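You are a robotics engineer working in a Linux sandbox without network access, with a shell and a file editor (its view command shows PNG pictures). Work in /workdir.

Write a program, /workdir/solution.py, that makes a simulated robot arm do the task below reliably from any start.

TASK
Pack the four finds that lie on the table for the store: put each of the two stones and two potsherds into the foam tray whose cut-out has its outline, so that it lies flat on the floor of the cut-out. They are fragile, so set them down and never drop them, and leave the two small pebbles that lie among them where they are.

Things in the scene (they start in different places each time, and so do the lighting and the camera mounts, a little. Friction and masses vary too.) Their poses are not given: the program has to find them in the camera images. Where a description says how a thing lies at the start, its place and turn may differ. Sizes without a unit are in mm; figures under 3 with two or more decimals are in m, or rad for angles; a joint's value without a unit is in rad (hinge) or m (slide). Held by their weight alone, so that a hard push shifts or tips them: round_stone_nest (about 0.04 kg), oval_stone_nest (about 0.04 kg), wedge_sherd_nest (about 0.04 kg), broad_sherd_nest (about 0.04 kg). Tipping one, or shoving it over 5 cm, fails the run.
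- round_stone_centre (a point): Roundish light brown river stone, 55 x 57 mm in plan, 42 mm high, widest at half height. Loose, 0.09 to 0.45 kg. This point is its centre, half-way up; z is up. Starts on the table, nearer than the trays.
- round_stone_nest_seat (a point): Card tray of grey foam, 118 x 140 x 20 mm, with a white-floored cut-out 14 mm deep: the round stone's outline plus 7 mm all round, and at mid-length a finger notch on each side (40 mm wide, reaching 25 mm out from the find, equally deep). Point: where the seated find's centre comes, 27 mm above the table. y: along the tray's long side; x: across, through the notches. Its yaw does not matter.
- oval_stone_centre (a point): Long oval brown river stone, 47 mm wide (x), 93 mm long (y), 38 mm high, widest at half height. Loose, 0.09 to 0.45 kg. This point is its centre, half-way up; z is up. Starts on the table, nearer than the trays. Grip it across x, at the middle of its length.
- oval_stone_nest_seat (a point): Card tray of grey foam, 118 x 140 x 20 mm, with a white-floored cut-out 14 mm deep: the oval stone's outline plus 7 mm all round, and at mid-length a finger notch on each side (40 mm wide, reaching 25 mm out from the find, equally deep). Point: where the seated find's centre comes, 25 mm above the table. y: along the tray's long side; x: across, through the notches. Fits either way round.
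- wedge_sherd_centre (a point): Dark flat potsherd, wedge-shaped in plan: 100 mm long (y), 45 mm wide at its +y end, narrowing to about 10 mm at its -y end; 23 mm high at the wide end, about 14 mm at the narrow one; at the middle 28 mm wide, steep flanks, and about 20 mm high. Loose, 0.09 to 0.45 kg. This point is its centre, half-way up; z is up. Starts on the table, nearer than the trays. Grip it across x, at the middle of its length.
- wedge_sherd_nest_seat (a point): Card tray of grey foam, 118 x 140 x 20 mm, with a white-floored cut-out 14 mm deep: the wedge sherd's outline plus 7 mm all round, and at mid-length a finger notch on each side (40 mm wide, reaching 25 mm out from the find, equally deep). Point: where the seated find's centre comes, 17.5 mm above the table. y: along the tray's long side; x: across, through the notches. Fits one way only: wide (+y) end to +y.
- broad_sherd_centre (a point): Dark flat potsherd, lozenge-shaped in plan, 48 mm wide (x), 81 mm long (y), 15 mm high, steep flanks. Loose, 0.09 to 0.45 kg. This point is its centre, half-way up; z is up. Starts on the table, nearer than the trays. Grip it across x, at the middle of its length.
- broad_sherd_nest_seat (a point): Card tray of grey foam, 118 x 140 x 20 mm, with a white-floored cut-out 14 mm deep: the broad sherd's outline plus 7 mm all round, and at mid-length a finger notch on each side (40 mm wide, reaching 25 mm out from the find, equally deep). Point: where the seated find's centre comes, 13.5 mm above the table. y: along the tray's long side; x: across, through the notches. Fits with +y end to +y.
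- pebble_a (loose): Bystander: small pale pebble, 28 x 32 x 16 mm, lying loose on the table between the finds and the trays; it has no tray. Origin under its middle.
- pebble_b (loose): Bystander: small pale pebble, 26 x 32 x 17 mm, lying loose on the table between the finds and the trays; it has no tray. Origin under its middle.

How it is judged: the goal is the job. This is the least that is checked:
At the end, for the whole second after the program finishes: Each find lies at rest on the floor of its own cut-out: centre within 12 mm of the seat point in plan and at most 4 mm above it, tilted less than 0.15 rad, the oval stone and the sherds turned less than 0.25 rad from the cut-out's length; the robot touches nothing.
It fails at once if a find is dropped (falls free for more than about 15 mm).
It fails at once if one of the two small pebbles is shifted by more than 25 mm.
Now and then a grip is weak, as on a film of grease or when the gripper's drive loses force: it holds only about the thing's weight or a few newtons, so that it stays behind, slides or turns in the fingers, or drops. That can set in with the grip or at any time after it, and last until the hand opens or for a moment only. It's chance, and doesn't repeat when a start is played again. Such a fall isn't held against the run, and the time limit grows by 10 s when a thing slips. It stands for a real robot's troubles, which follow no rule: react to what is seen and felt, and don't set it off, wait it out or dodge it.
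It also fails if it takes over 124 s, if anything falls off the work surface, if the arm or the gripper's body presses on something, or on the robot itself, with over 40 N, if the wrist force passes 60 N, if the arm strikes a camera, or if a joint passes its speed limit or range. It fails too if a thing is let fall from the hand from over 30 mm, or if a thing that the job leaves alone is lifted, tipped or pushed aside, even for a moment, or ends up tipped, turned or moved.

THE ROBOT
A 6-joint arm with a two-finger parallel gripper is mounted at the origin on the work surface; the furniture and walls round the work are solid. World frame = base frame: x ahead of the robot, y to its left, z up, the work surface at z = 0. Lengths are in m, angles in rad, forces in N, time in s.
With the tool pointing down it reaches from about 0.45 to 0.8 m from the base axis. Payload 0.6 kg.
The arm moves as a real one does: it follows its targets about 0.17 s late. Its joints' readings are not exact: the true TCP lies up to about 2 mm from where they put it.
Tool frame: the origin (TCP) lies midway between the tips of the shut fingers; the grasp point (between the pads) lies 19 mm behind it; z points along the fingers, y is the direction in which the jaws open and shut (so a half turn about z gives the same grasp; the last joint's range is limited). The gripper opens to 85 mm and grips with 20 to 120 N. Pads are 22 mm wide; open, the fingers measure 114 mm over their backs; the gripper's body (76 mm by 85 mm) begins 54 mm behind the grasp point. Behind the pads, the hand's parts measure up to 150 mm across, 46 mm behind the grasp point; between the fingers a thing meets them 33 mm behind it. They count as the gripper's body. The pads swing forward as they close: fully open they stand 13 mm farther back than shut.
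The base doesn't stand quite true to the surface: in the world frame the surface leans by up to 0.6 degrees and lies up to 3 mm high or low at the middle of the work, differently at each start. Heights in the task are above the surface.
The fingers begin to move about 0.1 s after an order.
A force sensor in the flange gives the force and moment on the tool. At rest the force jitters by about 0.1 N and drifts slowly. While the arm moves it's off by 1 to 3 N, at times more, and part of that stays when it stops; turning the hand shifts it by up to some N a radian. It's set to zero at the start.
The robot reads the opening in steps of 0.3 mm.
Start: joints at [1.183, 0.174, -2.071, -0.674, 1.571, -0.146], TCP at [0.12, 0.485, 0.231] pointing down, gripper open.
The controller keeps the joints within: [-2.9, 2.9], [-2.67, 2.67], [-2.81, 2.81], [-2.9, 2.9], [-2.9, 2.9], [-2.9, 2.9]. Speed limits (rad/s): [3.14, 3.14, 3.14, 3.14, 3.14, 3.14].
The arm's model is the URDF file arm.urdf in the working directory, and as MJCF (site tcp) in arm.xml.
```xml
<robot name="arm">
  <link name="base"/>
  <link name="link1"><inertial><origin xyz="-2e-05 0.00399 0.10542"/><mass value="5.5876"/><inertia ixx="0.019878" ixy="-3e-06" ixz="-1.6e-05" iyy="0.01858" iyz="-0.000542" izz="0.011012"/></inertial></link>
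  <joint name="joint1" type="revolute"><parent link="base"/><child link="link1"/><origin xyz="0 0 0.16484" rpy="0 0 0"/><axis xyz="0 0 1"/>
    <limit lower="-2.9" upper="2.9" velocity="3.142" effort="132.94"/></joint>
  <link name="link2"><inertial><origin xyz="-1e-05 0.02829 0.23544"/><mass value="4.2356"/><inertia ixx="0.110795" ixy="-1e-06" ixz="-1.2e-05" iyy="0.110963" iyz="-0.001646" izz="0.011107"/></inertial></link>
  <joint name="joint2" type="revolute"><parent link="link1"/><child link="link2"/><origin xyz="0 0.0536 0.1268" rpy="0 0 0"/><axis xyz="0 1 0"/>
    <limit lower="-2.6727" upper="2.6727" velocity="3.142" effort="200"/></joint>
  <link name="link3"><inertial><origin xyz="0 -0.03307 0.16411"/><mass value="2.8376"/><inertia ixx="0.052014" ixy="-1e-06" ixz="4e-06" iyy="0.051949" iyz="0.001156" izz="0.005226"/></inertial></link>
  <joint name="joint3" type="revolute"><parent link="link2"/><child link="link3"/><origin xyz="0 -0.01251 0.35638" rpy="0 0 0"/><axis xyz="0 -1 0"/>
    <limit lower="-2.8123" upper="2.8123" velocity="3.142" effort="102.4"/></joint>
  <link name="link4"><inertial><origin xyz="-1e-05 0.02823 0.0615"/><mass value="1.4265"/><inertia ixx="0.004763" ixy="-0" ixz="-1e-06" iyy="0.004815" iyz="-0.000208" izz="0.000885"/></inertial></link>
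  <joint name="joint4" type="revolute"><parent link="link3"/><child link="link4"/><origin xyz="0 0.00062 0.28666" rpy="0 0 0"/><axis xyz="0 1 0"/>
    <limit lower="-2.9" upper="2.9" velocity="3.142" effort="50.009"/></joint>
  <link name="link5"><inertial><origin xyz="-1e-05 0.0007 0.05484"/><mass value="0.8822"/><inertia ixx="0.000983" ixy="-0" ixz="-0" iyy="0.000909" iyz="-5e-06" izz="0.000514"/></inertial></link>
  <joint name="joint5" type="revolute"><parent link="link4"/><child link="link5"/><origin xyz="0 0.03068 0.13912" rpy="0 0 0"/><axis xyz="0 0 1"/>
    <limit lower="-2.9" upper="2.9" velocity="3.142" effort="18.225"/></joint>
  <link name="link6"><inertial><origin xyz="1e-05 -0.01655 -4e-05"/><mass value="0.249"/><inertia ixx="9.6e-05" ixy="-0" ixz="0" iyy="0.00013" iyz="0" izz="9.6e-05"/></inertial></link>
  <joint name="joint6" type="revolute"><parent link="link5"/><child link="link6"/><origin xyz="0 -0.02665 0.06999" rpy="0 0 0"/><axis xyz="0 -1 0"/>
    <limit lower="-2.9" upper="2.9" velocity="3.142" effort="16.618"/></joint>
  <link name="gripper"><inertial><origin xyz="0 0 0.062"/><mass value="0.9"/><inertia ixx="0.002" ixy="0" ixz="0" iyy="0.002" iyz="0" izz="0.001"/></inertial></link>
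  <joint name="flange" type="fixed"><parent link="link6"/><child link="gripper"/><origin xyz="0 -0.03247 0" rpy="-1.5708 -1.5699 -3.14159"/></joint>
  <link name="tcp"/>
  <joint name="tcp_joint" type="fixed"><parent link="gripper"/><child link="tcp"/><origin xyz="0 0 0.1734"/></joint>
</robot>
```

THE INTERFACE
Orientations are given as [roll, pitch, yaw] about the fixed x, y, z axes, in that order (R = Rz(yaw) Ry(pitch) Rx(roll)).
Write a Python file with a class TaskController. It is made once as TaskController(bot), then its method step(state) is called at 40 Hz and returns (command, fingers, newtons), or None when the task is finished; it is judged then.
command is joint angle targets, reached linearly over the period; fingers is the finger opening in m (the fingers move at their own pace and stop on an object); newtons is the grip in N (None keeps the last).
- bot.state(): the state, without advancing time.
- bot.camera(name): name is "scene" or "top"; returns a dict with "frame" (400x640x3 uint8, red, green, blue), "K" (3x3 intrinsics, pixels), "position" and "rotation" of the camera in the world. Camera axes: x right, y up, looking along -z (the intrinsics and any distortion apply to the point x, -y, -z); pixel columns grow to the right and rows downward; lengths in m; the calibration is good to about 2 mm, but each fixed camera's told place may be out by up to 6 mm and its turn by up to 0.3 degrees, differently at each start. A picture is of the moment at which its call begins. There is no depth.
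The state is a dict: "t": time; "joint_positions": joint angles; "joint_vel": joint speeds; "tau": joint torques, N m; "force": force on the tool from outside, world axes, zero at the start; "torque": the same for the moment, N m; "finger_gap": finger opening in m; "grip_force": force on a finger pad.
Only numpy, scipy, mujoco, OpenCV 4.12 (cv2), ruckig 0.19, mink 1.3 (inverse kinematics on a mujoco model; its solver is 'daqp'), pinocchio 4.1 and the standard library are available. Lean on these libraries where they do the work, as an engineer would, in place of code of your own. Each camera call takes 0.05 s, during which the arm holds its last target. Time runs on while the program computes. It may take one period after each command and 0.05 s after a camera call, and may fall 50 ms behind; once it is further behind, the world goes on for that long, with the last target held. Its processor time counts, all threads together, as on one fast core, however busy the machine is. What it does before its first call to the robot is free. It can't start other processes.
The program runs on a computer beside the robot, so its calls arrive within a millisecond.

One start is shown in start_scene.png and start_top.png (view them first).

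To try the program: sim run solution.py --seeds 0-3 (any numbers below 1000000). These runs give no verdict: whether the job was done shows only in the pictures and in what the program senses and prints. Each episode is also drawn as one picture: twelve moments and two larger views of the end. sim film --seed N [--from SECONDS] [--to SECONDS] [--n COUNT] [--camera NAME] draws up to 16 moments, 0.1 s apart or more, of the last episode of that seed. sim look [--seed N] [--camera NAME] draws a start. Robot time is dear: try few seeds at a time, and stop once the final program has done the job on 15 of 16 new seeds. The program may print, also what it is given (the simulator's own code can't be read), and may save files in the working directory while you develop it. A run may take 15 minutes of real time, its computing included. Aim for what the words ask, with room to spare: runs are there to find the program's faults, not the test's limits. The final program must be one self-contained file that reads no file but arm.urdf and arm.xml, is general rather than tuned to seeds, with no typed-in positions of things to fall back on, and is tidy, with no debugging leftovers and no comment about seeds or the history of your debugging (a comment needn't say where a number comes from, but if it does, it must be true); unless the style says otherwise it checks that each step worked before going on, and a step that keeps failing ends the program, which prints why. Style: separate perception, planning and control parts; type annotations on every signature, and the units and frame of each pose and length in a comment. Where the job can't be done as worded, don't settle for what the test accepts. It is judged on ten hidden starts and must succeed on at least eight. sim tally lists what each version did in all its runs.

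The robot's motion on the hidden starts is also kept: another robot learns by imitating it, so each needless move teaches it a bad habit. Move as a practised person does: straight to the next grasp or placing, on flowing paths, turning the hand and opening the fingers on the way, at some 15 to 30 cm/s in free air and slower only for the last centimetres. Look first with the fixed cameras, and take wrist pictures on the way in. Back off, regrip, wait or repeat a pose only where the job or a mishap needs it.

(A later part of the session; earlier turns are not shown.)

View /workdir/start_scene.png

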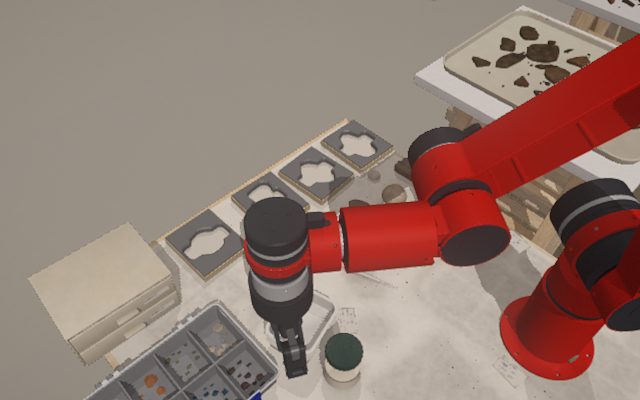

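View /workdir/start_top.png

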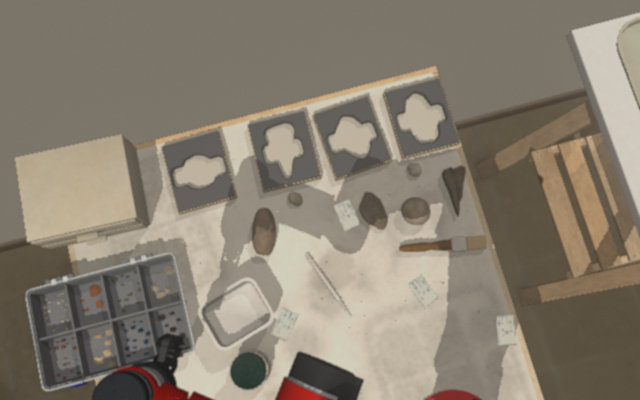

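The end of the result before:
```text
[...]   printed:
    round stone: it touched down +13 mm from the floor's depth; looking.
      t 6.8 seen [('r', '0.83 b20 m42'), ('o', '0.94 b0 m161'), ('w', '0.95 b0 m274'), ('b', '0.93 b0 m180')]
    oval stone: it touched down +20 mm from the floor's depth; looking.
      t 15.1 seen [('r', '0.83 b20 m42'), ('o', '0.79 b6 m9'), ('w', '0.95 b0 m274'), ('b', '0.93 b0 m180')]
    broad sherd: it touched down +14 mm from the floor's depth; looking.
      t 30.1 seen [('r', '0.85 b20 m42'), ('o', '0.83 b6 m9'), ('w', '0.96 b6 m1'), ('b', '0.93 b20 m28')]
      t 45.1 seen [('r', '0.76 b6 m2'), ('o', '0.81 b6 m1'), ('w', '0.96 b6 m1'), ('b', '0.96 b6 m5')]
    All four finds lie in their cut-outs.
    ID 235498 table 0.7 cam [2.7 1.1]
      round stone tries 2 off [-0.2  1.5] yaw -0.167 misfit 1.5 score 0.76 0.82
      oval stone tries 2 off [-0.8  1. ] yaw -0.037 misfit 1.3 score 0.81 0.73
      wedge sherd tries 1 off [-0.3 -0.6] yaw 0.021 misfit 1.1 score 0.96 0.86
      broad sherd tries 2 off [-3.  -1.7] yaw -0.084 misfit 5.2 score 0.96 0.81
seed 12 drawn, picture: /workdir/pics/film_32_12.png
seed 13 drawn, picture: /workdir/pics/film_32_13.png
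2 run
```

```bash
cd /workdir; python shots.py 199549:16.3,35.7,99 235498:15.1,30.1,99; python show.py 199549 26.5 29.3 3;  python show.py 235498 0 50 1 | awk '{k=$NF} k!=p{print} {p=k}' | tail -42
```

View /workdir/pics/a.png

```text
26.533 496.9 174.4 100.8 -1.44 tz 102.2 o 0.0 g 43.5 gf 46 [ 0.5  0.9 -1.1] [-0.05  0.    0.01] _put/_put/_move
26.608 501.8 194.7 100.6 -1.41 tz 100.7 o 0.0 g 43.5 gf 46 [ 0.8  1.4 -0.9] [-0.06  0.    0.  ] _put/_put/_move
26.683 506.8 215.0 100.2 -1.38 tz 96.1 o 0.0 g 43.5 gf 46 [-0.3  1.4 -1.2] [-0.06  0.    0.01] _put/_put/_move
26.758 512.0 235.5 98.8 -1.35 tz 88.4 o 0.0 g 43.5 gf 46 [ 1.1  1.3 -2.3] [-0.07  0.01  0.01] _put/_put/_move
26.833 517.2 255.7 95.2 -1.32 tz 79.3 o 0.0 g 43.5 gf 46 [ 1.2 -0.1 -0.2] [-0.02 -0.03  0.01] _put/_put/_move
26.908 521.5 274.7 88.9 -1.30 tz 70.9 o 0.0 g 43.5 gf 46 [ 1.2  0.6 -0.7] [ 0.02 -0.02 -0.  ] _put/_put/_move
26.983 524.8 290.7 80.6 -1.27 tz 65.1 o 0.0 g 43.5 gf 46 [ 1.   2.  -1.8] [ 0.04 -0.03  0.02] _put/_put/_move
27.058 526.9 302.7 72.2 -1.25 tz 61.9 o 0.0 g 43.5 gf 46 [ 0.8  2.3 -1.3] [ 0.05 -0.04  0.02] _put/_put/_move
27.133 527.9 310.3 65.3 -1.24 tz 59.3 o 0.0 g 43.5 gf 46 [ 0.2  2.2 -2.1] [ 0.03 -0.01  0.01] _put/_put/feel_down
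27.208 529.4 314.5 61.0 -1.24 tz 56.6 o 0.0 g 43.5 gf 46 [-0.8  0.9 -2.5] [-0.05  0.04  0.01] _put/_put/feel_down
27.283 532.6 317.6 59.4 -1.23 tz 54.0 o 0.0 g 43.5 gf 46 [-0.   0.9 -2.4] [-0.03 -0.06  0.02] _put/_put/feel_down
27.358 534.4 319.2 57.7 -1.23 tz 51.4 o 0.0 g 43.5 gf 46 [ 0.5  1.6 -2.1] [-0.03 -0.06  0.01] _put/_put/feel_down
27.433 534.4 319.3 55.1 -1.23 tz 48.8 o 0.0 g 43.5 gf 46 [-0.3  1.  -2.2] [-0.05  0.    0.02] _put/_put/feel_down
27.508 534.2 319.1 52.9 -1.23 tz 46.1 o 0.0 g 43.5 gf 46 [-0.2  1.2 -1.9] [-0.07  0.    0.01] _put/_put/feel_down
27.583 534.0 319.1 50.3 -1.23 tz 43.5 o 0.0 g 43.5 gf 46 [-0.7  0.9 -2. ] [-0.04  0.01 -0.  ] _put/_put/feel_down
27.658 533.8 319.0 47.5 -1.23 tz 40.9 o 0.0 g 43.5 gf 46 [-0.4  1.4 -2.3] [-0.07 -0.01  0.02] _put/_put/feel_down
27.733 533.6 318.9 44.6 -1.23 tz 38.3 o 0.0 g 43.5 gf 46 [-0.5  1.  -2. ] [-0.06  0.01 -0.01] _put/_put/feel_down
27.808 533.3 318.8 41.6 -1.23 tz 35.6 o 0.0 g 43.5 gf 46 [-0.7  0.9 -2. ] [-0.09  0.02  0.  ] _put/_put/feel_down
27.883 533.4 318.9 38.8 -1.23 tz 33.0 o 0.0 g 43.5 gf 46 [-0.9  0.6 -2.2] [-0.06  0.01  0.  ] _put/_put/feel_down
27.958 533.8 319.1 36.5 -1.23 tz 30.4 o 0.0 g 43.5 gf 46 [-0.5  0.7 -1.4] [-0.05 -0.01  0.01] _put/_put/feel_down
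28.033 534.0 319.2 34.1 -1.23 tz 27.8 o 0.0 g 43.5 gf 46 [-0.3  1.2 -2. ] [-0.05 -0.01  0.01] _put/_put/feel_down
28.108 534.2 319.3 32.0 -1.23 tz 32.0 o 0.0 g 43.5 gf 47 [-2.2  0.2  2.7] [-0.21  0.27  0.  ] _put/_put/feel_down/_ease_grip/stop
28.183 535.1 319.8 31.4 -1.23 tz 32.0 o 0.0 g 43.5 gf 47 [-1.9  0.6  4.9] [-0.09  0.13  0.01] _put/_put/feel_down/_ease_grip
28.258 535.3 319.8 31.7 -1.23 tz 32.0 o 0.0 g 43.5 gf 46 [1.  1.8 1.7] [ 0.08 -0.34  0.01] _put/_put/feel_down/_ease_grip
28.333 534.9 319.6 31.9 -1.23 tz 31.7 o 0.0 g 43.5 gf 46 [1.  1.  0.7] [ 0.03 -0.29  0.01] _put/_put/feel_down
28.408 534.6 319.5 32.1 -1.23 tz 30.6 o 0.0 g 43.5 gf 46 [1.1 1.6 0.3] [ 0.03 -0.26  0.01] _put/_put/feel_down
28.483 534.0 319.2 31.8 -1.23 tz 29.6 o 0.0 g 43.5 gf 46 [0.9 1.5 1.2] [ 0.04 -0.33  0.  ] _put/_put/feel_down
28.558 534.1 319.3 31.8 -1.23 tz 28.5 o 0.0 g 43.5 gf 46 [0.2 1.4 2.3] [-0.03 -0.12 -0.01] _put/_put/feel_down
28.633 534.1 319.3 31.4 -1.23 tz 27.5 o 0.0 g 43.5 gf 47 [-2.5 -0.   5.5] [-0.25  0.31 -0.02] _put/_put/feel_down
28.708 534.4 319.5 30.8 -1.23 tz 30.9 o 51.8 g 43.5 gf 47 [-2.7  0.   7.9] [-0.22  0.37 -0.02] _put/_put/begin_opening
28.833 534.3 319.5 30.6 -1.23 tz 30.9 o 51.8 g 46.2 gf 0 [1.  2.3 1.1] [-0.01 -0.02 -0.  ] _put/_put/finish_opening
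28.908 532.3 318.4 28.5 -1.23 tz 31.0 o 51.8 g 51.8 gf 0 [-0.6  0.9 -0.6] [-0.09  0.03 -0.  ] _put/_put/_inspect/_inspect/_move
28.983 532.7 318.7 29.3 -1.23 tz 32.9 o 51.8 g 51.8 gf 0 [0.3 1.3 0.2] [-0.06  0.01 -0.  ] _put/_put/_inspect/_inspect/_move
29.058 533.0 318.7 30.3 -1.23 tz 38.8 o 51.8 g 51.8 gf 0 [0.  1.1 0.3] [-0.06 -0.   -0.  ] _put/_put/_inspect/_inspect/_move
29.133 532.5 318.7 31.9 -1.23 tz 49.2 o 51.8 g 51.8 gf 0 [ 0.   1.4 -0.5] [-0.07  0.01 -0.  ] _put/_put/_inspect/_inspect/_move
29.208 532.6 318.5 37.1 -1.23 tz 62.0 o 51.8 g 51.8 gf 0 [-0.2  0.2 -1.3] [-0.09 -0.02  0.01] _put/_put/_inspect/_inspect/_move
29.283 532.9 318.8 46.3 -1.23 tz 74.7 o 51.8 g 51.8 gf 0 [ 0.9  0.9 -0.9] [-0.1  -0.01  0.02] _put/_put/_inspect/_inspect/_move
28.025 430.8 453.3 29.6 -0.20 tz 23.2 o 0.0 g 45.0 gf 46 [ 0.2  1.  -1.5] [ 0.02 -0.02  0.01] _put/_put/feel_down
28.300 436.0 460.2 20.4 -0.16 tz 20.4 o 0.0 g 45.0 gf 47 [-1.1 -1.5  4.2] [-0.09  0.32  0.02] _put/_put/feel_down/_ease_grip/stop
28.325 436.5 460.7 20.4 -0.16 tz 20.4 o 0.0 g 45.0 gf 47 [ 0.3 -1.   4.3] [-0.1   0.17  0.02] _put/_put/feel_down/_ease_grip
28.525 436.2 460.4 20.4 -0.16 tz 20.0 o 0.0 g 45.0 gf 46 [0.7 0.4 2.5] [ 0.1  -0.06 -0.01] _put/_put/feel_down
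28.825 435.9 460.4 20.3 -0.16 tz 20.3 o 0.0 g 45.0 gf 47 [-1.2 -1.2  9.1] [-0.19  0.47  0.04] _put/_put/stop
28.850 436.0 460.5 20.3 -0.16 tz 20.3 o 53.0 g 45.0 gf 47 [-1.6 -1.7 10.4] [-0.21  0.52  0.04] _put/_put/begin_opening
28.875 436.2 460.6 20.3 -0.16 tz 20.3 o 53.0 g 45.0 gf 47 [-1.3 -1.7 11. ] [-0.19  0.56  0.04] _put/_put/finish_opening
29.025 434.1 458.5 17.9 -0.16 tz 20.4 o 53.0 g 52.7 gf 0 [ 0.4 -0.2 -0.5] [-0.04  0.03  0.02] _put/_put/_inspect/_inspect/_move
30.100 480.4 346.2 91.4 -0.16 tz 90.7 o 53.0 g 53.0 gf 0 [-0.2 -0.4 -0.4] [-0.07 -0.01  0.  ] _put/_put/_inspect/_inspect/settle
30.150 481.2 343.5 91.2 -0.16 tz 90.7 o 53.0 g 53.0 gf 0 [ 0.5 -0.1 -0.9] [-0.05 -0.01  0.  ] _reach/_move
31.383 436.7 455.0 35.4 -0.15 tz 25.3 o 64.0 g 63.9 gf 0 [ 0.2  0.7 -0. ] [-0.01  0.03  0.01] _reach/feel_down
32.083 437.4 456.5 13.3 -0.15 tz 11.2 o 0.0 g 63.9 gf 0 [ 0.3 -0.6  0. ] [-0.04  0.02  0.01] _grasp/_grasp/begin_closing
32.108 437.6 456.6 13.0 -0.15 tz 11.2 o 0.0 g 63.9 gf 0 [ 0.1 -0.5  0.8] [-0.08  0.09  0.03] _grasp/_grasp/finish_closing
32.408 440.1 459.3 15.0 -0.15 tz 11.3 o 0.0 g 44.7 gf 49 [-1.8 -0.3  8.5] [0.01 0.61 0.03] _put/_put/_move
33.758 475.2 472.6 21.5 -1.31 tz 16.2 o 0.0 g 44.7 gf 46 [ 2.2  1.7 -1.2] [-0.02  0.01 -0.04] _put/_put/feel_down
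34.033 479.0 474.2 13.1 -1.35 tz 13.1 o 0.0 g 44.7 gf 46 [2.  0.9 2.5] [-0.23  0.06 -0.01] _put/_put/feel_down/_ease_grip/stop
34.058 479.4 474.5 12.9 -1.36 tz 13.1 o 0.0 g 44.7 gf 46 [2.8 1.7 1.9] [-0.11 -0.08 -0.02] _put/_put/feel_down/_ease_grip
34.258 478.2 473.8 11.8 -1.36 tz 12.3 o 0.0 g 44.7 gf 43 [ 1.9  2.4 -0.9] [-0.02 -0.   -0.06] _put/_put/feel_down
34.733 478.9 474.6 5.6 -1.36 tz 5.6 o 0.0 g 45.3 gf 25 [1.2 1.8 1.9] [-0.13  0.2  -0.05] _put/_put/stop
34.758 479.0 474.7 5.4 -1.36 tz 5.6 o 53.3 g 45.3 gf 25 [1.2 1.8 2.1] [-0.15  0.21 -0.03] _put/_put/begin_opening
34.783 479.1 474.7 5.2 -1.36 tz 5.6 o 53.3 g 45.3 gf 25 [2.  2.1 2.6] [-0.07  0.13 -0.05] _put/_put/finish_opening
34.933 478.3 474.1 4.6 -1.36 tz 5.6 o 53.3 g 53.0 gf 0 [1.8 1.9 0.1] [-0.03  0.03 -0.05] _reach/_move
36.983 602.4 185.2 33.3 -1.37 tz 23.0 o 73.5 g 73.4 gf 0 [1.7 2.6 0. ] [-0.01  0.01 -0.04] _reach/feel_down
37.158 603.8 184.5 24.9 -1.37 tz 22.4 o 0.0 g 73.4 gf 0 [ 1.5  1.8 -0.6] [-0.02 -0.01 -0.05] _grasp/_grasp/begin_closing
37.183 603.8 184.3 24.4 -1.37 tz 22.4 o 0.0 g 73.4 gf 0 [ 1.7  1.8 -0.1] [-0.02  0.01 -0.05] _grasp/_grasp/finish_closing
37.508 605.0 184.6 24.2 -1.37 tz 22.4 o 0.0 g 51.8 gf 47 [ 3.   2.1 -0.2] [ 0.04 -0.12 -0.04] _put/_put/_move
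38.208 566.7 177.5 34.0 -1.37 tz 27.7 o 0.0 g 51.8 gf 47 [ 0.7  1.6 -3.2] [-0.05  0.14 -0.05] _put/_put/feel_down
39.133 562.5 176.4 10.4 -1.37 tz 10.4 o 0.0 g 51.8 gf 47 [ 0.9  1.2 -0.4] [-0.08  0.19 -0.04] _put/_put/stop
39.158 562.9 176.5 10.4 -1.37 tz 10.4 o 59.8 g 51.8 gf 48 [-0.3  1.6  2.1] [-0.08  0.31 -0.03] _put/_put/begin_opening
39.183 563.1 176.5 10.4 -1.37 tz 10.4 o 59.8 g 51.8 gf 48 [-0.2  1.8  2.8] [-0.07  0.34 -0.04] _put/_put/finish_opening
39.333 562.5 176.4 9.7 -1.37 tz 10.4 o 59.8 g 59.5 gf 0 [ 1.7  1.9 -0.7] [-0.03  0.04 -0.05] _reach/_move
40.783 608.8 41.0 37.4 -1.11 tz 27.1 o 53.5 g 53.6 gf 0 [ 1.4  1.2 -1. ] [-0.03  0.01 -0.02] _reach/feel_down
41.683 610.1 39.2 12.8 -1.11 tz 10.5 o 0.0 g 53.6 gf 0 [ 1.   1.7 -0.2] [-0.03  0.02 -0.01] _grasp/_grasp/begin_closing
41.708 610.1 39.2 12.5 -1.11 tz 10.5 o 0.0 g 53.6 gf 0 [ 1.3  1.5 -0. ] [-0.04  0.01 -0.02] _grasp/_grasp/finish_closing
41.958 611.0 39.1 11.8 -1.11 tz 10.5 o 0.0 g 43.8 gf 47 [-0.4  2.   5.6] [-0.12  0.39 -0.05] _put/_put/_move
42.608 616.3 41.4 31.1 -1.21 tz 27.5 o 0.0 g 43.8 gf 46 [ 1.4  1.3 -2.8] [-0.01  0.03 -0.04] _put/_put/feel_down
43.533 619.3 42.4 11.8 -1.23 tz 11.8 o 0.0 g 43.8 gf 47 [0.5 2.2 2.1] [-0.02  0.31 -0.05] _put/_put/stop
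43.558 619.5 42.3 11.8 -1.23 tz 11.8 o 51.8 g 43.8 gf 47 [0.4 2.  2.7] [-0.01  0.36 -0.05] _put/_put/begin_opening
43.583 619.7 42.3 11.8 -1.23 tz 11.8 o 51.8 g 43.8 gf 47 [0.3 2.4 4.5] [-0.02  0.42 -0.03] _put/_put/finish_opening
43.733 618.7 42.3 11.0 -1.23 tz 11.8 o 51.8 g 51.5 gf 0 [ 1.3  2.1 -0.5] [-0.02  0.04 -0.04] _inspect/_move
45.058 456.7 31.0 92.9 -1.24 tz 90.7 o 51.8 g 51.8 gf 0 [ 1.8  2.1 -0.5] [-0.02  0.07 -0.03] _inspect/settle
45.133 453.4 30.8 92.8 -1.24 tz 90.7 o 51.8 g 51.8 gf 0 [2.  1.9 0.2] [-0.02  0.04 -0.03]
```

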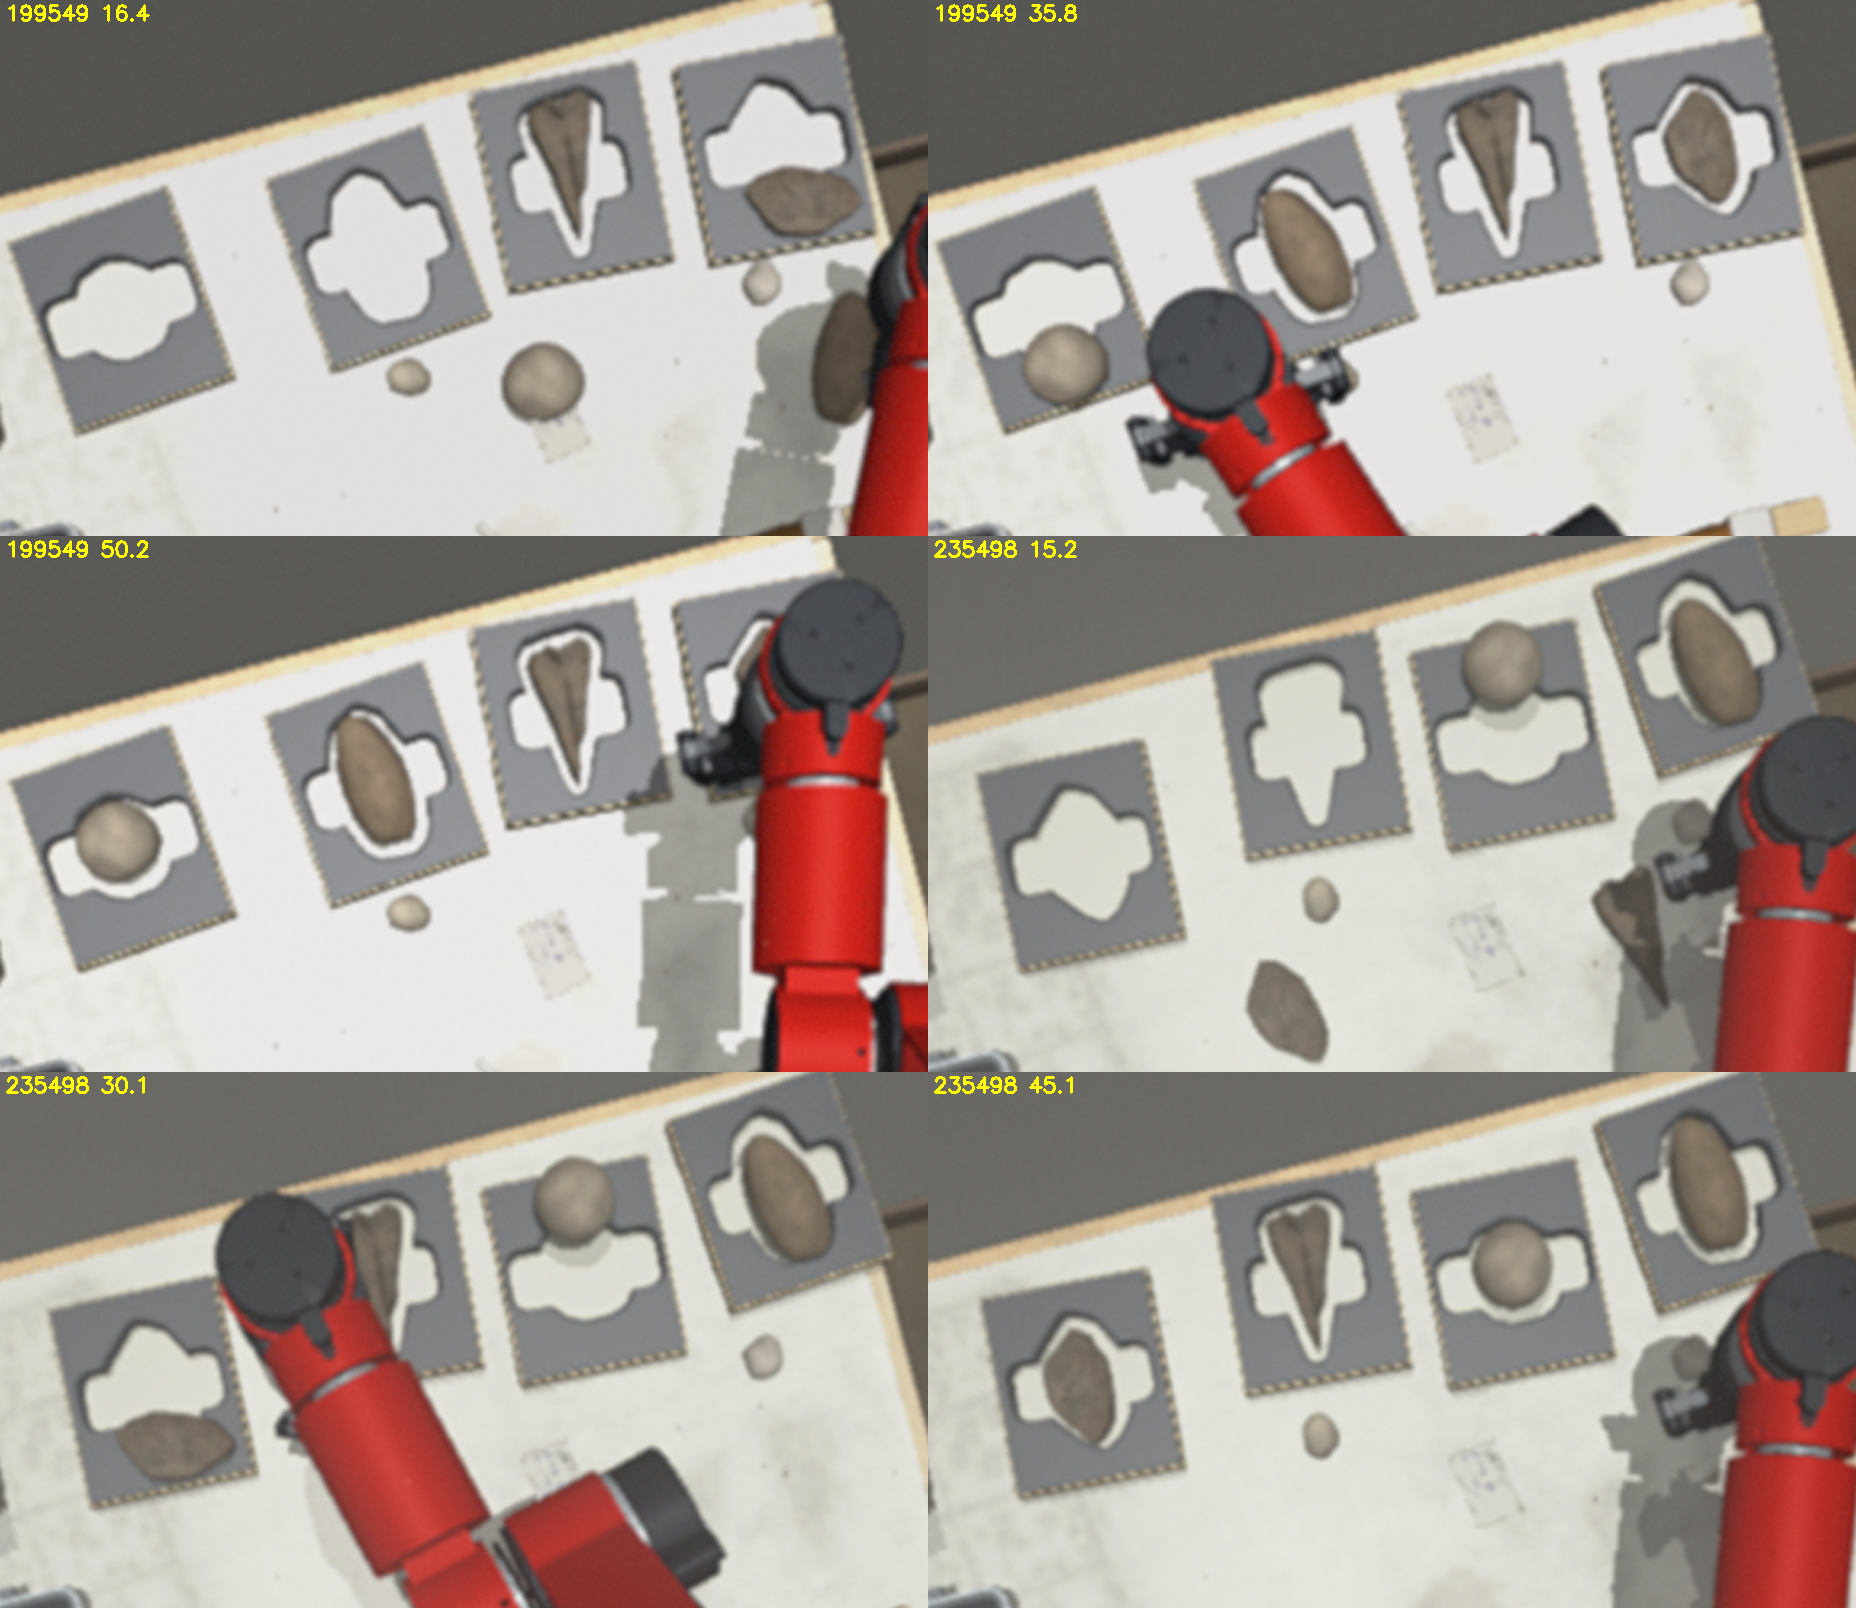

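```bash
cd /workdir; python - <<'E'
from ed import *
rep("""                if self.held is not None and self.pose[2] > surface:
                    yield from self._ease_grip()
""","")
between("    def _ease_grip","    def begin_closing",'''    def ease_grip(self) -> Steps[None]:
        """Back the fingers off until a find that rests on something can swivel between them."""
        self.opening = self.gap
        for _ in range(30):
            if self.squeeze < LIGHT_GRIP:
                return
            self.opening += 0.003 * PERIOD
            yield from self.tick()

''')
rep("        self._grip = FIRM_GRIP                            # N, last ordered\n","")
rep("self.opening, self._grip = 0.0, FIRM_GRIP","self.opening = 0.0")
s_=__import__('ed');s_.s=s_.s.replace("self._grip","FIRM_GRIP")
rep("LIGHT_GRIP = 20.0 ","LIGHT_GRIP = 25.0 ")
rep("""    def feel_down(self, surface: float, lowest: float, insist: float) ->""","""    def feel_down(self, surface: float, lowest: float, insist: float, baseline: float | None = None) ->""")
rep("""        insist (N) to stop the hand.
        \"\"\"
        spot, baseline = self.target[:2].copy(), None
""","""        insist (N) to stop the hand. baseline is the untouched upward force (N), if it is known.
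        \"\"\"
        spot = self.target[:2].copy()
""")
rep("                baseline = self._baseline()\n","                baseline = self.untouched = self._baseline()\n")
rep("        self._upward: deque","        self.untouched = 0.0                              # N, the upward force before the last touch\n        self._upward: deque")
rep("""        yield from arm.stop()
        if not touched:""","""        yield from arm.stop()
        if touched and arm.pose[2] > floor + FLOOR_DOUBT:  # tilted in the fingers, or on the rim
            yield from arm.ease_grip()
            touched = yield from arm.feel_down(floor + FLOOR_DOUBT, floor - 0.025, SEATING_FORCE, arm.untouched)
            yield from arm.stop()
        if not touched:""")
rep("(base - 0.002 if base else","(base + swing if base else")
rep("""            if (yield from self._move(route)):
                raise Failure""","""            if (yield from self._move(route, arm.opening or 0.75 * FULL_OPENING)):
                raise Failure""")
save()
E
echo "{'w':-0.5,'o':-0.45,'b':0.4}" > faults.txt; sim run inj.py --seeds 12; python show.py 199549 0 50 3 | grep -B4 -A22 ease | head -90
```

```text
seed 12: stopped at 4.32 s: the arm or the gripper's body pressed on something with over 40 N (4.32 s, 0.27 s of it while the program computed)
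  peaks (forces smoothed over 0.04 s; joint_speed as a share of its limit): {'wrist_N': 11.63, 'joint_speed': 0.51}
seed 12 drawn, picture: /workdir/pics/film_33_12.png
1 run
7.817 588.1 185.9 41.1 -1.38 tz 34.6 o 0.0 g 32.9 gf 43 [ 0.1  1.7 -4.2] [-0.09  0.07 -0.  ] _put/_put/feel_down
7.892 587.9 185.9 38.3 -1.38 tz 31.9 o 0.0 g 32.9 gf 43 [ 0.4  1.  -4.3] [-0.06  0.04  0.  ] _put/_put/feel_down
7.967 587.8 185.9 35.5 -1.38 tz 29.3 o 0.0 g 32.9 gf 43 [ 0.1  1.5 -2.8] [-0.09  0.07  0.01] _put/_put/feel_down
8.042 588.7 186.0 33.6 -1.38 tz 26.7 o 0.0 g 32.9 gf 43 [ 0.1  1.6 -1.6] [-0.09  0.06  0.01] _put/_put/feel_down
8.117 589.4 186.1 31.8 -1.38 tz 33.0 o 0.0 g 32.9 gf 42 [ 1.5  1.6 -0.4] [-0.03 -0.08  0.01] _put/_put/feel_down/_ease_grip
8.192 588.2 185.8 30.7 -1.38 tz 33.0 o 0.0 g 32.9 gf 42 [-1.   1.2 -2.3] [-0.17  0.38  0.01] _put/_put/feel_down/_ease_grip
8.267 588.0 185.9 31.5 -1.38 tz 33.0 o 0.0 g 32.9 gf 43 [-0.1  1.  -2.3] [-0.11  0.29  0.  ] _put/_put/feel_down/_ease_grip
8.342 588.2 185.9 32.5 -1.38 tz 32.0 o 0.0 g 32.9 gf 43 [-0.5  1.  -2.6] [-0.11  0.22  0.02] _put/_put/feel_down
8.417 588.3 185.9 32.6 -1.38 tz 30.9 o 0.0 g 32.9 gf 43 [-0.   1.1 -2.4] [-0.09  0.12  0.01] _put/_put/feel_down
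8.492 588.3 185.9 32.6 -1.38 tz 29.9 o 0.0 g 32.9 gf 43 [-0.1  1.3 -2.5] [-0.11  0.15  0.  ] _put/_put/feel_down
8.567 588.4 185.9 32.1 -1.38 tz 28.8 o 0.0 g 32.9 gf 43 [ 0.6  1.6 -1.6] [-0.08  0.02  0.01] _put/_put/feel_down
8.642 588.4 185.9 31.2 -1.38 tz 27.8 o 0.0 g 32.9 gf 42 [ 1.   1.4 -0.8] [-0.09  0.03  0.01] _put/_put/feel_down
8.717 588.5 185.9 30.1 -1.38 tz 26.7 o 0.0 g 32.9 gf 42 [ 0.9  1.6 -0.3] [-0.07  0.02  0.01] _put/_put/feel_down
8.792 588.6 185.9 29.1 -1.38 tz 25.7 o 0.0 g 32.9 gf 41 [ 1.   1.7 -0.1] [-0.03  0.01 -0.01] _put/_put/feel_down
8.867 588.3 185.8 27.7 -1.38 tz 24.6 o 0.0 g 32.9 gf 41 [ 0.3  1.4 -0.1] [-0.06  0.04  0.03] _put/_put/feel_down
8.942 588.3 185.9 26.6 -1.38 tz 23.6 o 0.0 g 32.9 gf 40 [0.9 2.  0.2] [0.04 0.03 0.  ] _put/_put/feel_down
9.017 588.2 185.8 25.3 -1.38 tz 22.5 o 0.0 g 32.9 gf 39 [1.2 1.5 1.2] [-0.06  0.07 -0.01] _put/_put/feel_down
9.092 588.3 185.8 24.3 -1.38 tz 21.5 o 0.0 g 32.9 gf 39 [1.2 1.5 0.4] [-0.02  0.03  0.01] _put/_put/feel_down
9.167 588.2 185.7 23.0 -1.38 tz 20.4 o 0.0 g 32.9 gf 37 [ 1.3  0.9 -0.1] [-0.08  0.03 -0.01] _put/_put/feel_down
9.242 587.9 185.7 21.6 -1.38 tz 19.4 o 0.0 g 32.9 gf 37 [ 0.8  0.9 -0.4] [-0.08  0.07  0.  ] _put/_put/feel_down
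9.317 588.0 185.8 20.6 -1.38 tz 18.3 o 0.0 g 32.9 gf 36 [ 1.   1.1 -0. ] [-0.    0.08 -0.03] _put/_put/feel_down
9.392 588.3 185.8 19.7 -1.38 tz 17.3 o 0.0 g 32.9 gf 36 [ 0.8  1.4 -0.1] [-0.03  0.07 -0.01] _put/_put/feel_down
9.467 588.3 185.8 18.7 -1.38 tz 16.2 o 0.0 g 32.9 gf 34 [ 0.8  1.2 -0.4] [-0.04  0.03 -0.  ] _put/_put/feel_down
9.542 588.1 185.8 17.6 -1.38 tz 15.2 o 0.0 g 32.9 gf 34 [ 1.   1.7 -0.6] [ 0.03  0.09 -0.04] _put/_put/feel_down
9.617 588.0 185.8 16.5 -1.38 tz 14.1 o 0.0 g 32.9 gf 33 [ 1.3  1.5 -0.5] [-0.04  0.07 -0.01] _put/_put/feel_down
9.692 588.1 185.7 15.4 -1.38 tz 13.1 o 0.0 g 32.9 gf 32 [ 0.7  1.2 -1. ] [-0.07  0.04 -0.  ] _put/_put/feel_down
9.767 588.1 185.8 14.4 -1.38 tz 12.0 o 0.0 g 32.9 gf 31 [ 0.3  1.2 -1. ] [-0.05  0.13 -0.  ] _put/_put/feel_down
9.842 588.1 185.8 13.3 -1.38 tz 11.0 o 0.0 g 32.9 gf 30 [ 0.7  1.4 -1.1] [-0.1   0.05  0.01] _put/_put/feel_down
9.917 588.1 185.8 12.3 -1.38 tz 12.3 o 0.0 g 32.9 gf 29 [ 0.5  1.1 -1.2] [-0.05  0.06  0.  ] _put/_put/stop
--
14.292 546.3 35.2 34.2 -0.26 tz 25.6 o 0.0 g 44.7 gf 46 [ 0.1 -1.1 -1.3] [-0.06 -0.06  0.  ] _put/_put/_move
14.367 550.3 33.1 29.1 -0.22 tz 23.0 o 0.0 g 44.7 gf 46 [-0.1 -1.2 -1.4] [-0.05 -0.05  0.  ] _put/_put/feel_down
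14.442 552.5 32.0 25.2 -0.20 tz 20.4 o 0.0 g 44.7 gf 46 [-0.7  0.1 -2. ] [0.02 0.02 0.02] _put/_put/feel_down
14.517 555.3 30.6 22.7 -0.19 tz 17.8 o 0.0 g 44.7 gf 46 [-0.9 -0.  -1.2] [-0.04 -0.05  0.01] _put/_put/feel_down
14.592 558.9 30.0 22.2 -0.19 tz 22.3 o 0.0 g 44.7 gf 47 [-1.6  0.1  7.3] [-0.06  0.34 -0.01] _put/_put/feel_down/_ease_grip
14.667 560.1 30.0 22.3 -0.18 tz 22.3 o 0.0 g 44.7 gf 47 [-1.3  0.2  3.7] [-0.01  0.29 -0.01] _put/_put/feel_down/_ease_grip
14.742 560.2 30.0 22.3 -0.18 tz 22.3 o 0.0 g 44.7 gf 47 [-1.6  0.3  4.8] [-0.02  0.31  0.  ] _put/_put/feel_down/_ease_grip
14.817 560.3 30.0 22.3 -0.18 tz 21.2 o 0.0 g 44.7 gf 47 [-1.4  0.2  4.4] [-0.01  0.28  0.  ] _put/_put/feel_down
14.892 559.8 30.0 22.3 -0.18 tz 20.2 o 0.0 g 44.7 gf 47 [0.  0.2 3.8] [-0.02 -0.15  0.01] _put/_put/feel_down
14.967 559.1 30.1 22.3 -0.18 tz 19.1 o 0.0 g 44.7 gf 47 [ 0.1 -0.6  3.9] [-0.01 -0.15  0.01] _put/_put/feel_down
15.042 559.1 30.2 22.2 -0.18 tz 22.2 o 0.0 g 45.0 gf 47 [-3.3 -0.5 10.4] [-0.01  0.7   0.01] _put/_put/stop
15.167 559.5 30.2 22.3 -0.18 tz 22.2 o 53.0 g 45.0 gf 47 [ 1.  -0.4  5.7] [-0.04 -0.23  0.02] _put/_put/finish_opening
15.242 556.5 30.4 19.9 -0.18 tz 22.3 o 53.0 g 52.7 gf 0 [-1.3  0.  -1.1] [-0.01  0.05  0.01] _put/_put/_inspect/_inspect/_move
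15.317 556.5 30.5 20.3 -0.18 tz 23.2 o 53.0 g 53.0 gf 0 [-0.1 -0.2 -0.1] [-0.01 -0.01  0.01] _put/_put/_inspect/_inspect/_move
15.392 557.0 30.5 21.3 -0.18 tz 27.6 o 53.0 g 53.0 gf 0 [-0.2  0.1 -0.2] [-0.04 -0.01  0.  ] _put/_put/_inspect/_inspect/_move
15.467 556.7 30.6 22.4 -0.18 tz 36.8 o 53.0 g 53.0 gf 0 [-0.2  0.6 -1. ] [-0.04  0.01 -0.01] _put/_put/_inspect/_inspect/_move
15.542 556.7 30.5 26.5 -0.18 tz 49.8 o 53.0 g 53.0 gf 0 [-0.  -0.2 -1.1] [-0.02 -0.04  0.01] _put/_put/_inspect/_inspect/_move
15.617 555.8 30.5 34.6 -0.18 tz 64.0 o 53.0 g 53.0 gf 0 [ 0.1  0.4 -1.4] [-0.01 -0.07 -0.01] _put/_put/_inspect/_inspect/_move
15.692 553.0 29.1 46.1 -0.18 tz 76.9 o 53.0 g 53.0 gf 0 [-0.1  0.2 -0.7] [-0.01 -0.07  0.01] _put/_put/_inspect/_inspect/_move
15.767 546.7 25.8 59.4 -0.18 tz 86.0 o 53.0 g 53.0 gf 0 [-0.2  1.1 -1.6] [-0.01 -0.08  0.01] _put/_put/_inspect/_inspect/_move
15.842 536.6 20.5 72.3 -0.18 tz 90.3 o 53.0 g 53.0 gf 0 [-0.9  0.1  0.4] [-0.01 -0.06 -0.01] _put/_put/_inspect/_inspect/_move
15.917 522.5 13.6 82.2 -0.18 tz 91.3 o 53.0 g 53.0 gf 0 [0.2 0.4 1.1] [-0.01 -0.02  0.01] _put/_put/_inspect/_inspect/_move
15.992 506.2 5.7 88.1 -0.18 tz 91.3 o 53.0 g 53.0 gf 0 [0.1 0.4 0.5] [-0.02  0.01  0.  ] _put/_put/_inspect/_inspect/_move
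16.067 489.7 -2.0 90.7 -0.18 tz 91.3 o 53.0 g 53.0 gf 0 [-0.2 -0.3  0.1] [-0.04  0.03 -0.01] _put/_put/_inspect/_inspect/_move
16.142 475.0 -8.7 91.6 -0.18 tz 91.3 o 53.0 g 53.0 gf 0 [-0.6 -1.  -0.1] [-0.04  0.06  0.  ] _put/_put/_inspect/_inspect/_move
16.217 464.0 -13.7 92.0 -0.18 tz 91.3 o 53.0 g 53.0 gf 0 [-0.8 -0.2  0.6] [-0.06  0.07 -0.01] _put/_put/_inspect/_inspect/_move
16.292 456.9 -16.9 92.2 -0.18 tz 91.3 o 53.0 g 53.0 gf 0 [-1.  -0.5 -0.2] [-0.05  0.08 -0.01] _put/_put/_inspect/_inspect/settle
16.367 453.3 -18.6 92.3 -0.18 tz 91.3 o 53.0 g 53.0 gf 0 [-0.5  0.2 -0.1] [-0.03  0.04  0.  ] _reach/_move
16.633 450.2 -20.1 91.7 -0.18 tz 91.3 o 53.0 g 53.0 gf 0 [-0.2  0.2 -0.1] [-0.03  0.01 -0.01] _reach/_move
--
27.808 533.3 318.8 41.6 -1.23 tz 35.6 o 0.0 g 43.5 gf 46 [-0.7  0.9 -2. ] [-0.09  0.02  0.  ] _put/_put/feel_down
27.883 533.4 318.9 38.8 -1.23 tz 33.0 o 0.0 g 43.5 gf 46 [-0.9  0.6 -2.2] [-0.06  0.01  0.  ] _put/_put/feel_down
27.958 533.8 319.1 36.5 -1.23 tz 30.4 o 0.0 g 43.5 gf 46 [-0.5  0.7 -1.4] [-0.05 -0.01  0.01] _put/_put/feel_down
28.033 534.0 319.2 34.1 -1.23 tz 27.8 o 0.0 g 43.5 gf 46 [-0.3  1.2 -2. ] [-0.05 -0.01  0.01] _put/_put/feel_down
28.108 534.2 319.3 32.0 -1.23 tz 32.0 o 0.0 g 43.5 gf 47 [-2.2  0.2  2.7] [-0.21  0.27  0.  ] _put/_put/feel_down/_ease_grip/stop
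28.183 535.1 319.8 31.4 -1.23 tz 32.0 o 0.0 g 43.5 gf 47 [-1.9  0.6  4.9] [-0.09  0.13  0.01] _put/_put/feel_down/_ease_grip
28.258 535.3 319.8 31.7 -1.23 tz 32.0 o 0.0 g 43.5 gf 46 [1.  1.8 1.7] [ 0.08 -0.34  0.01] _put/_put/feel_down/_ease_grip
28.333 534.9 319.6 31.9 -1.23 tz 31.7 o 0.0 g 43.5 gf 46 [1.  1.  0.7] [ 0.03 -0.29  0.01] _put/_put/feel_down
28.408 534.6 319.5 32.1 -1.23 tz 30.6 o 0.0 g 43.5 gf 46 [1.1 1.6 0.3] [ 0.03 -0.26  0.01] _put/_put/feel_down
28.483 534.0 319.2 31.8 -1.23 tz 29.6 o 0.0 g 43.5 gf 46 [0.9 1.5 1.2] [ 0.04 -0.33  0.  ] _put/_put/feel_down
28.558 534.1 319.3 31.8 -1.23 tz 28.5 o 0.0 g 43.5 gf 46 [0.2 1.4 2.3] [-0.03 -0.12 -0.01] _put/_put/feel_down
28.633 534.1 319.3 31.4 -1.23 tz 27.5 o 0.0 g 43.5 gf 47 [-2.5 -0.   5.5] [-0.25  0.31 -0.02] _put/_put/feel_down
28.708 534.4 319.5 30.8 -1.23 tz 30.9 o 51.8 g 43.5 gf 47 [-2.7  0.   7.9] [-0.22  0.37 -0.02] _put/_put/begin_opening
28.833 534.3 319.5 30.6 -1.23 tz 30.9 o 51.8 g 46.2 gf 0 [1.  2.3 1.1] [-0.01 -0.02 -0.  ] _put/_put/finish_opening
28.908 532.3 318.4 28.5 -1.23 tz 31.0 o 51.8 g 51.8 gf 0 [-0.6  0.9 -0.6] [-0.09  0.03 -0.  ] _put/_put/_inspect/_inspect/_move
28.983 532.7 318.7 29.3 -1.23 tz 32.9 o 51.8 g 51.8 gf 0 [0.3 1.3 0.2] [-0.06  0.01 -0.  ] _put/_put/_inspect/_inspect/_move
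29.058 533.0 318.7 30.3 -1.23 tz 38.8 o 51.8 g 51.8 gf 0 [0.  1.1 0.3] [-0.06 -0.   -0.  ] _put/_put/_inspect/_inspect/_move
29.133 532.5 318.7 31.9 -1.23 tz 49.2 o 51.8 g 51.8 gf 0 [ 0.   1.4 -0.5] [-0.07  0.01 -0.  ] _put/_put/_inspect/_inspect/_move
29.208 532.6 318.5 37.1 -1.23 tz 62.0 o 51.8 g 51.8 gf 0 [-0.2  0.2 -1.3] [-0.09 -0.02  0.01] _put/_put/_inspect/_inspect/_move
29.283 532.9 318.8 46.3 -1.23 tz 74.7 o 51.8 g 51.8 gf 0 [ 0.9  0.9 -0.9] [-0.1  -0.01  0.02] _put/_put/_inspect/_inspect/_move
29.358 533.2 318.7 58.2 -1.23 tz 84.6 o 51.8 g 51.8 gf 0 [0.5 1.7 0.4] [-0.05 -0.02  0.01] _put/_put/_inspect/_inspect/_move
29.433 532.8 316.4 70.4 -1.23 tz 89.8 o 51.8 g 51.8 gf 0 [-0.1  2.   0.2] [-0.04 -0.01  0.01] _put/_put/_inspect/_inspect/_move
29.508 531.4 310.3 81.0 -1.23 tz 91.2 o 51.8 g 51.8 gf 0 [-0.6  2.3  0.8] [-0.05 -0.01  0.  ] _put/_put/_inspect/_inspect/_move
29.583 528.5 299.7 87.8 -1.23 tz 91.3 o 51.8 g 51.8 gf 0 [0.3 2.5 0.4] [-0.02 -0.01  0.  ] _put/_put/_inspect/_inspect/_move
29.658 523.9 284.7 90.7 -1.23 tz 91.3 o 51.8 g 51.8 gf 0 [ 0.8  0.9 -0.2] [-0.06  0.01 -0.  ] _put/_put/_inspect/_inspect/_move
29.733 518.8 266.8 91.9 -1.23 tz 91.3 o 51.8 g 51.8 gf 0 [ 0.3  2.6 -0.7] [-0.06  0.02 -0.01] _put/_put/_inspect/_inspect/_move
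29.808 513.3 247.6 92.4 -1.23 tz 91.3 o 51.8 g 51.8 gf 0 [-0.6  1.4  0.2] [-0.09  0.01  0.  ] _put/_put/_inspect/_inspect/_move
29.883 507.9 228.3 92.7 -1.23 tz 91.3 o 51.8 g 51.8 gf 0 [-0.9  0.7  0.2] [-0.1   0.01  0.  ] _put/_put/_inspect/_inspect/_move
29.958 502.7 210.4 92.8 -1.23 tz 91.3 o 51.8 g 51.8 gf 0 [ 0.  -0.2  0. ] [-0.12  0.03 -0.  ] _put/_put/_inspect/_inspect/_move
--
```

View /workdir/pics/film_33_12.png

```bash
cd /workdir; python - <<'E'
import solution as S,numpy as np,mink,glob,pickle
k=S.Kinematics()
for tilt in(0,-.25,-.4,-.5):
    q=np.array([.6,.8,-2.2,-1.5,1.571,0]);t=k._task;c=k._config;c.update(q)
    t.set_target(mink.SE3.from_rotation_and_translation(mink.SO3.from_rpy_radians(np.pi,tilt,.28),np.array([.36,.295,.005])))
    for i in range(30): c.integrate_inplace(mink.solve_ik(c,[t],1.,'daqp',1e-6),1.)
    print(tilt,c.q.round(2),c.data.body('link4').xpos.round(3))
for f in glob.glob('data/r*.pkl'):
    L=pickle.load(open(f,'rb'))['log'];P=np.array([l[1] for l in L]);Q=np.array([l[0]['joint_positions'] for l in L]);print(f,'min r %.3f'%np.hypot(P[:,0],P[:,1]).min(),Q.min(0).round(2),'zmax after 3s %.3f'%P[120:,2].max())
E
```

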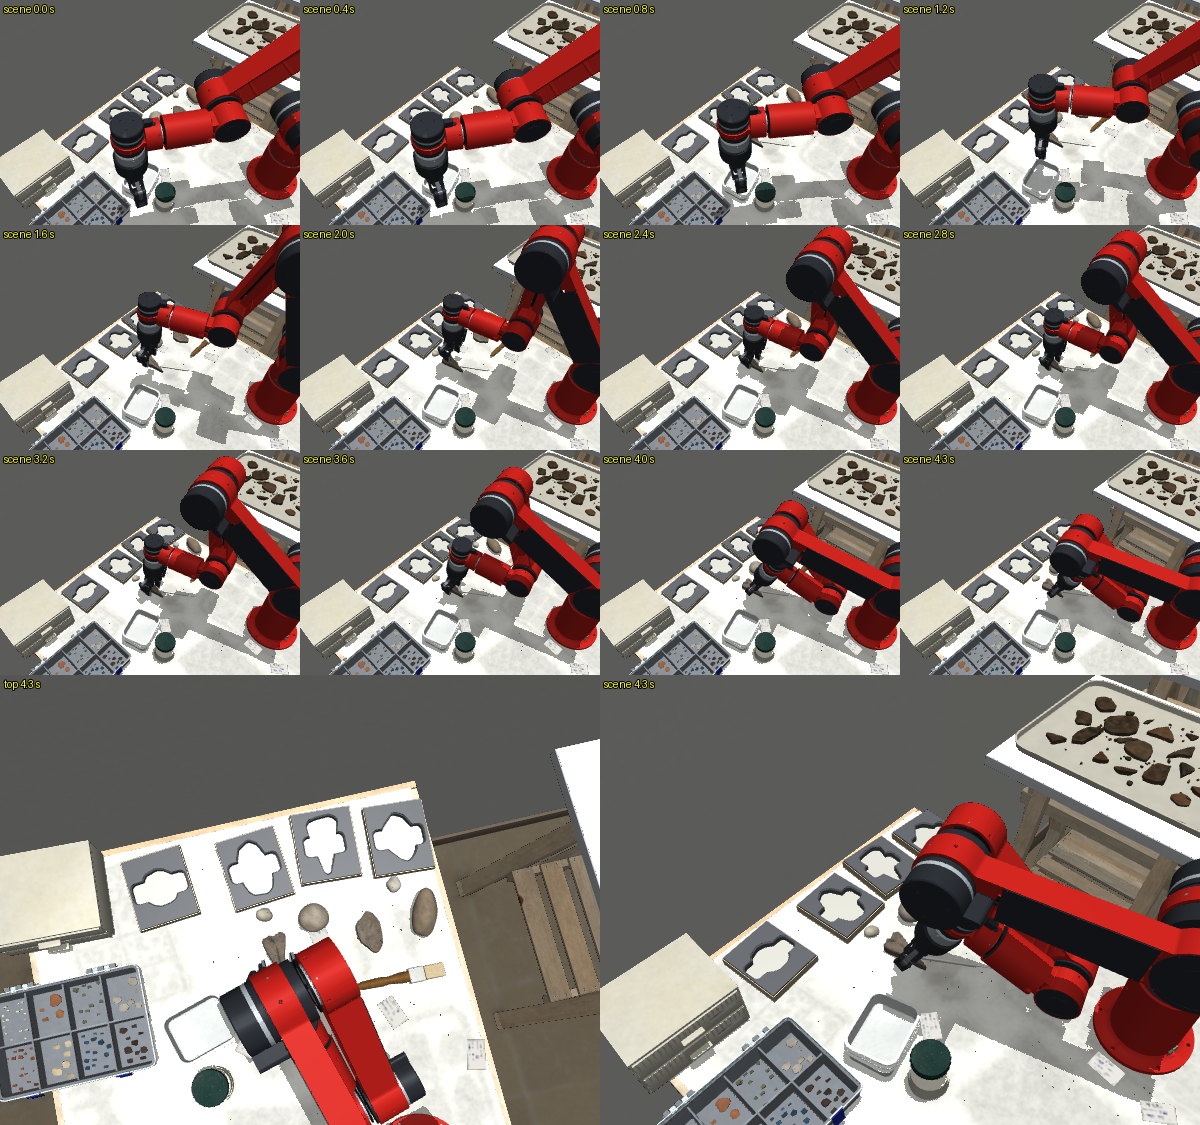

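```text
0 [ 0.53  0.86 -2.35 -1.64  1.57  0.25] [0.195 0.163 0.238]
-0.25 [ 0.57  1.14 -2.43 -2.24  1.5   0.28] [0.15  0.144 0.181]
-0.4 [ 0.59  1.33 -2.42 -2.56  1.45  0.29] [0.129 0.137 0.141]
-0.5 [ 0.61  1.45 -2.38 -2.73  1.42  0.29] [0.118 0.133 0.113]
data/r238397.pkl min r 0.422 [-0.21  0.17 -2.5  -1.84  1.57 -0.5 ] zmax after 3s 0.093
data/r215364.pkl min r 0.423 [-0.19  0.16 -2.49 -1.85  1.57 -0.62] zmax after 3s 0.089
data/r204186.pkl min r 0.444 [-0.2   0.16 -2.42 -1.76  1.57 -0.59] zmax after 3s 0.090
data/r210683.pkl min r 0.430 [-0.14  0.16 -2.49 -1.78  1.57 -0.93] zmax after 3s 0.127
data/r227779.pkl min r 0.441 [-0.2   0.09 -2.43 -1.7   1.57 -0.68] zmax after 3s 0.105
data/r199549.pkl min r 0.427 [-0.21  0.1  -2.54 -2.76  1.57 -1.6 ] zmax after 3s 0.101
data/r211193.pkl min r 0.425 [-0.2   0.17 -2.49 -1.81  1.57 -0.6 ] zmax after 3s 0.090
data/r235498.pkl min r 0.423 [-0.23  0.06 -2.52 -2.72  1.43 -0.92] zmax after 3s 0.093
data/r221451.pkl min r 0.432 [-0.2   0.08 -2.46 -1.8   1.57 -0.47] zmax after 3s 0.095
data/r199665.pkl min r 0.435 [-0.19  0.17 -2.46 -1.8   1.57 -0.41] zmax after 3s 0.118
data/r237355.pkl min r 0.429 [-0.18  0.17 -2.49 -1.82  1.57 -0.77] zmax after 3s 0.146
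```

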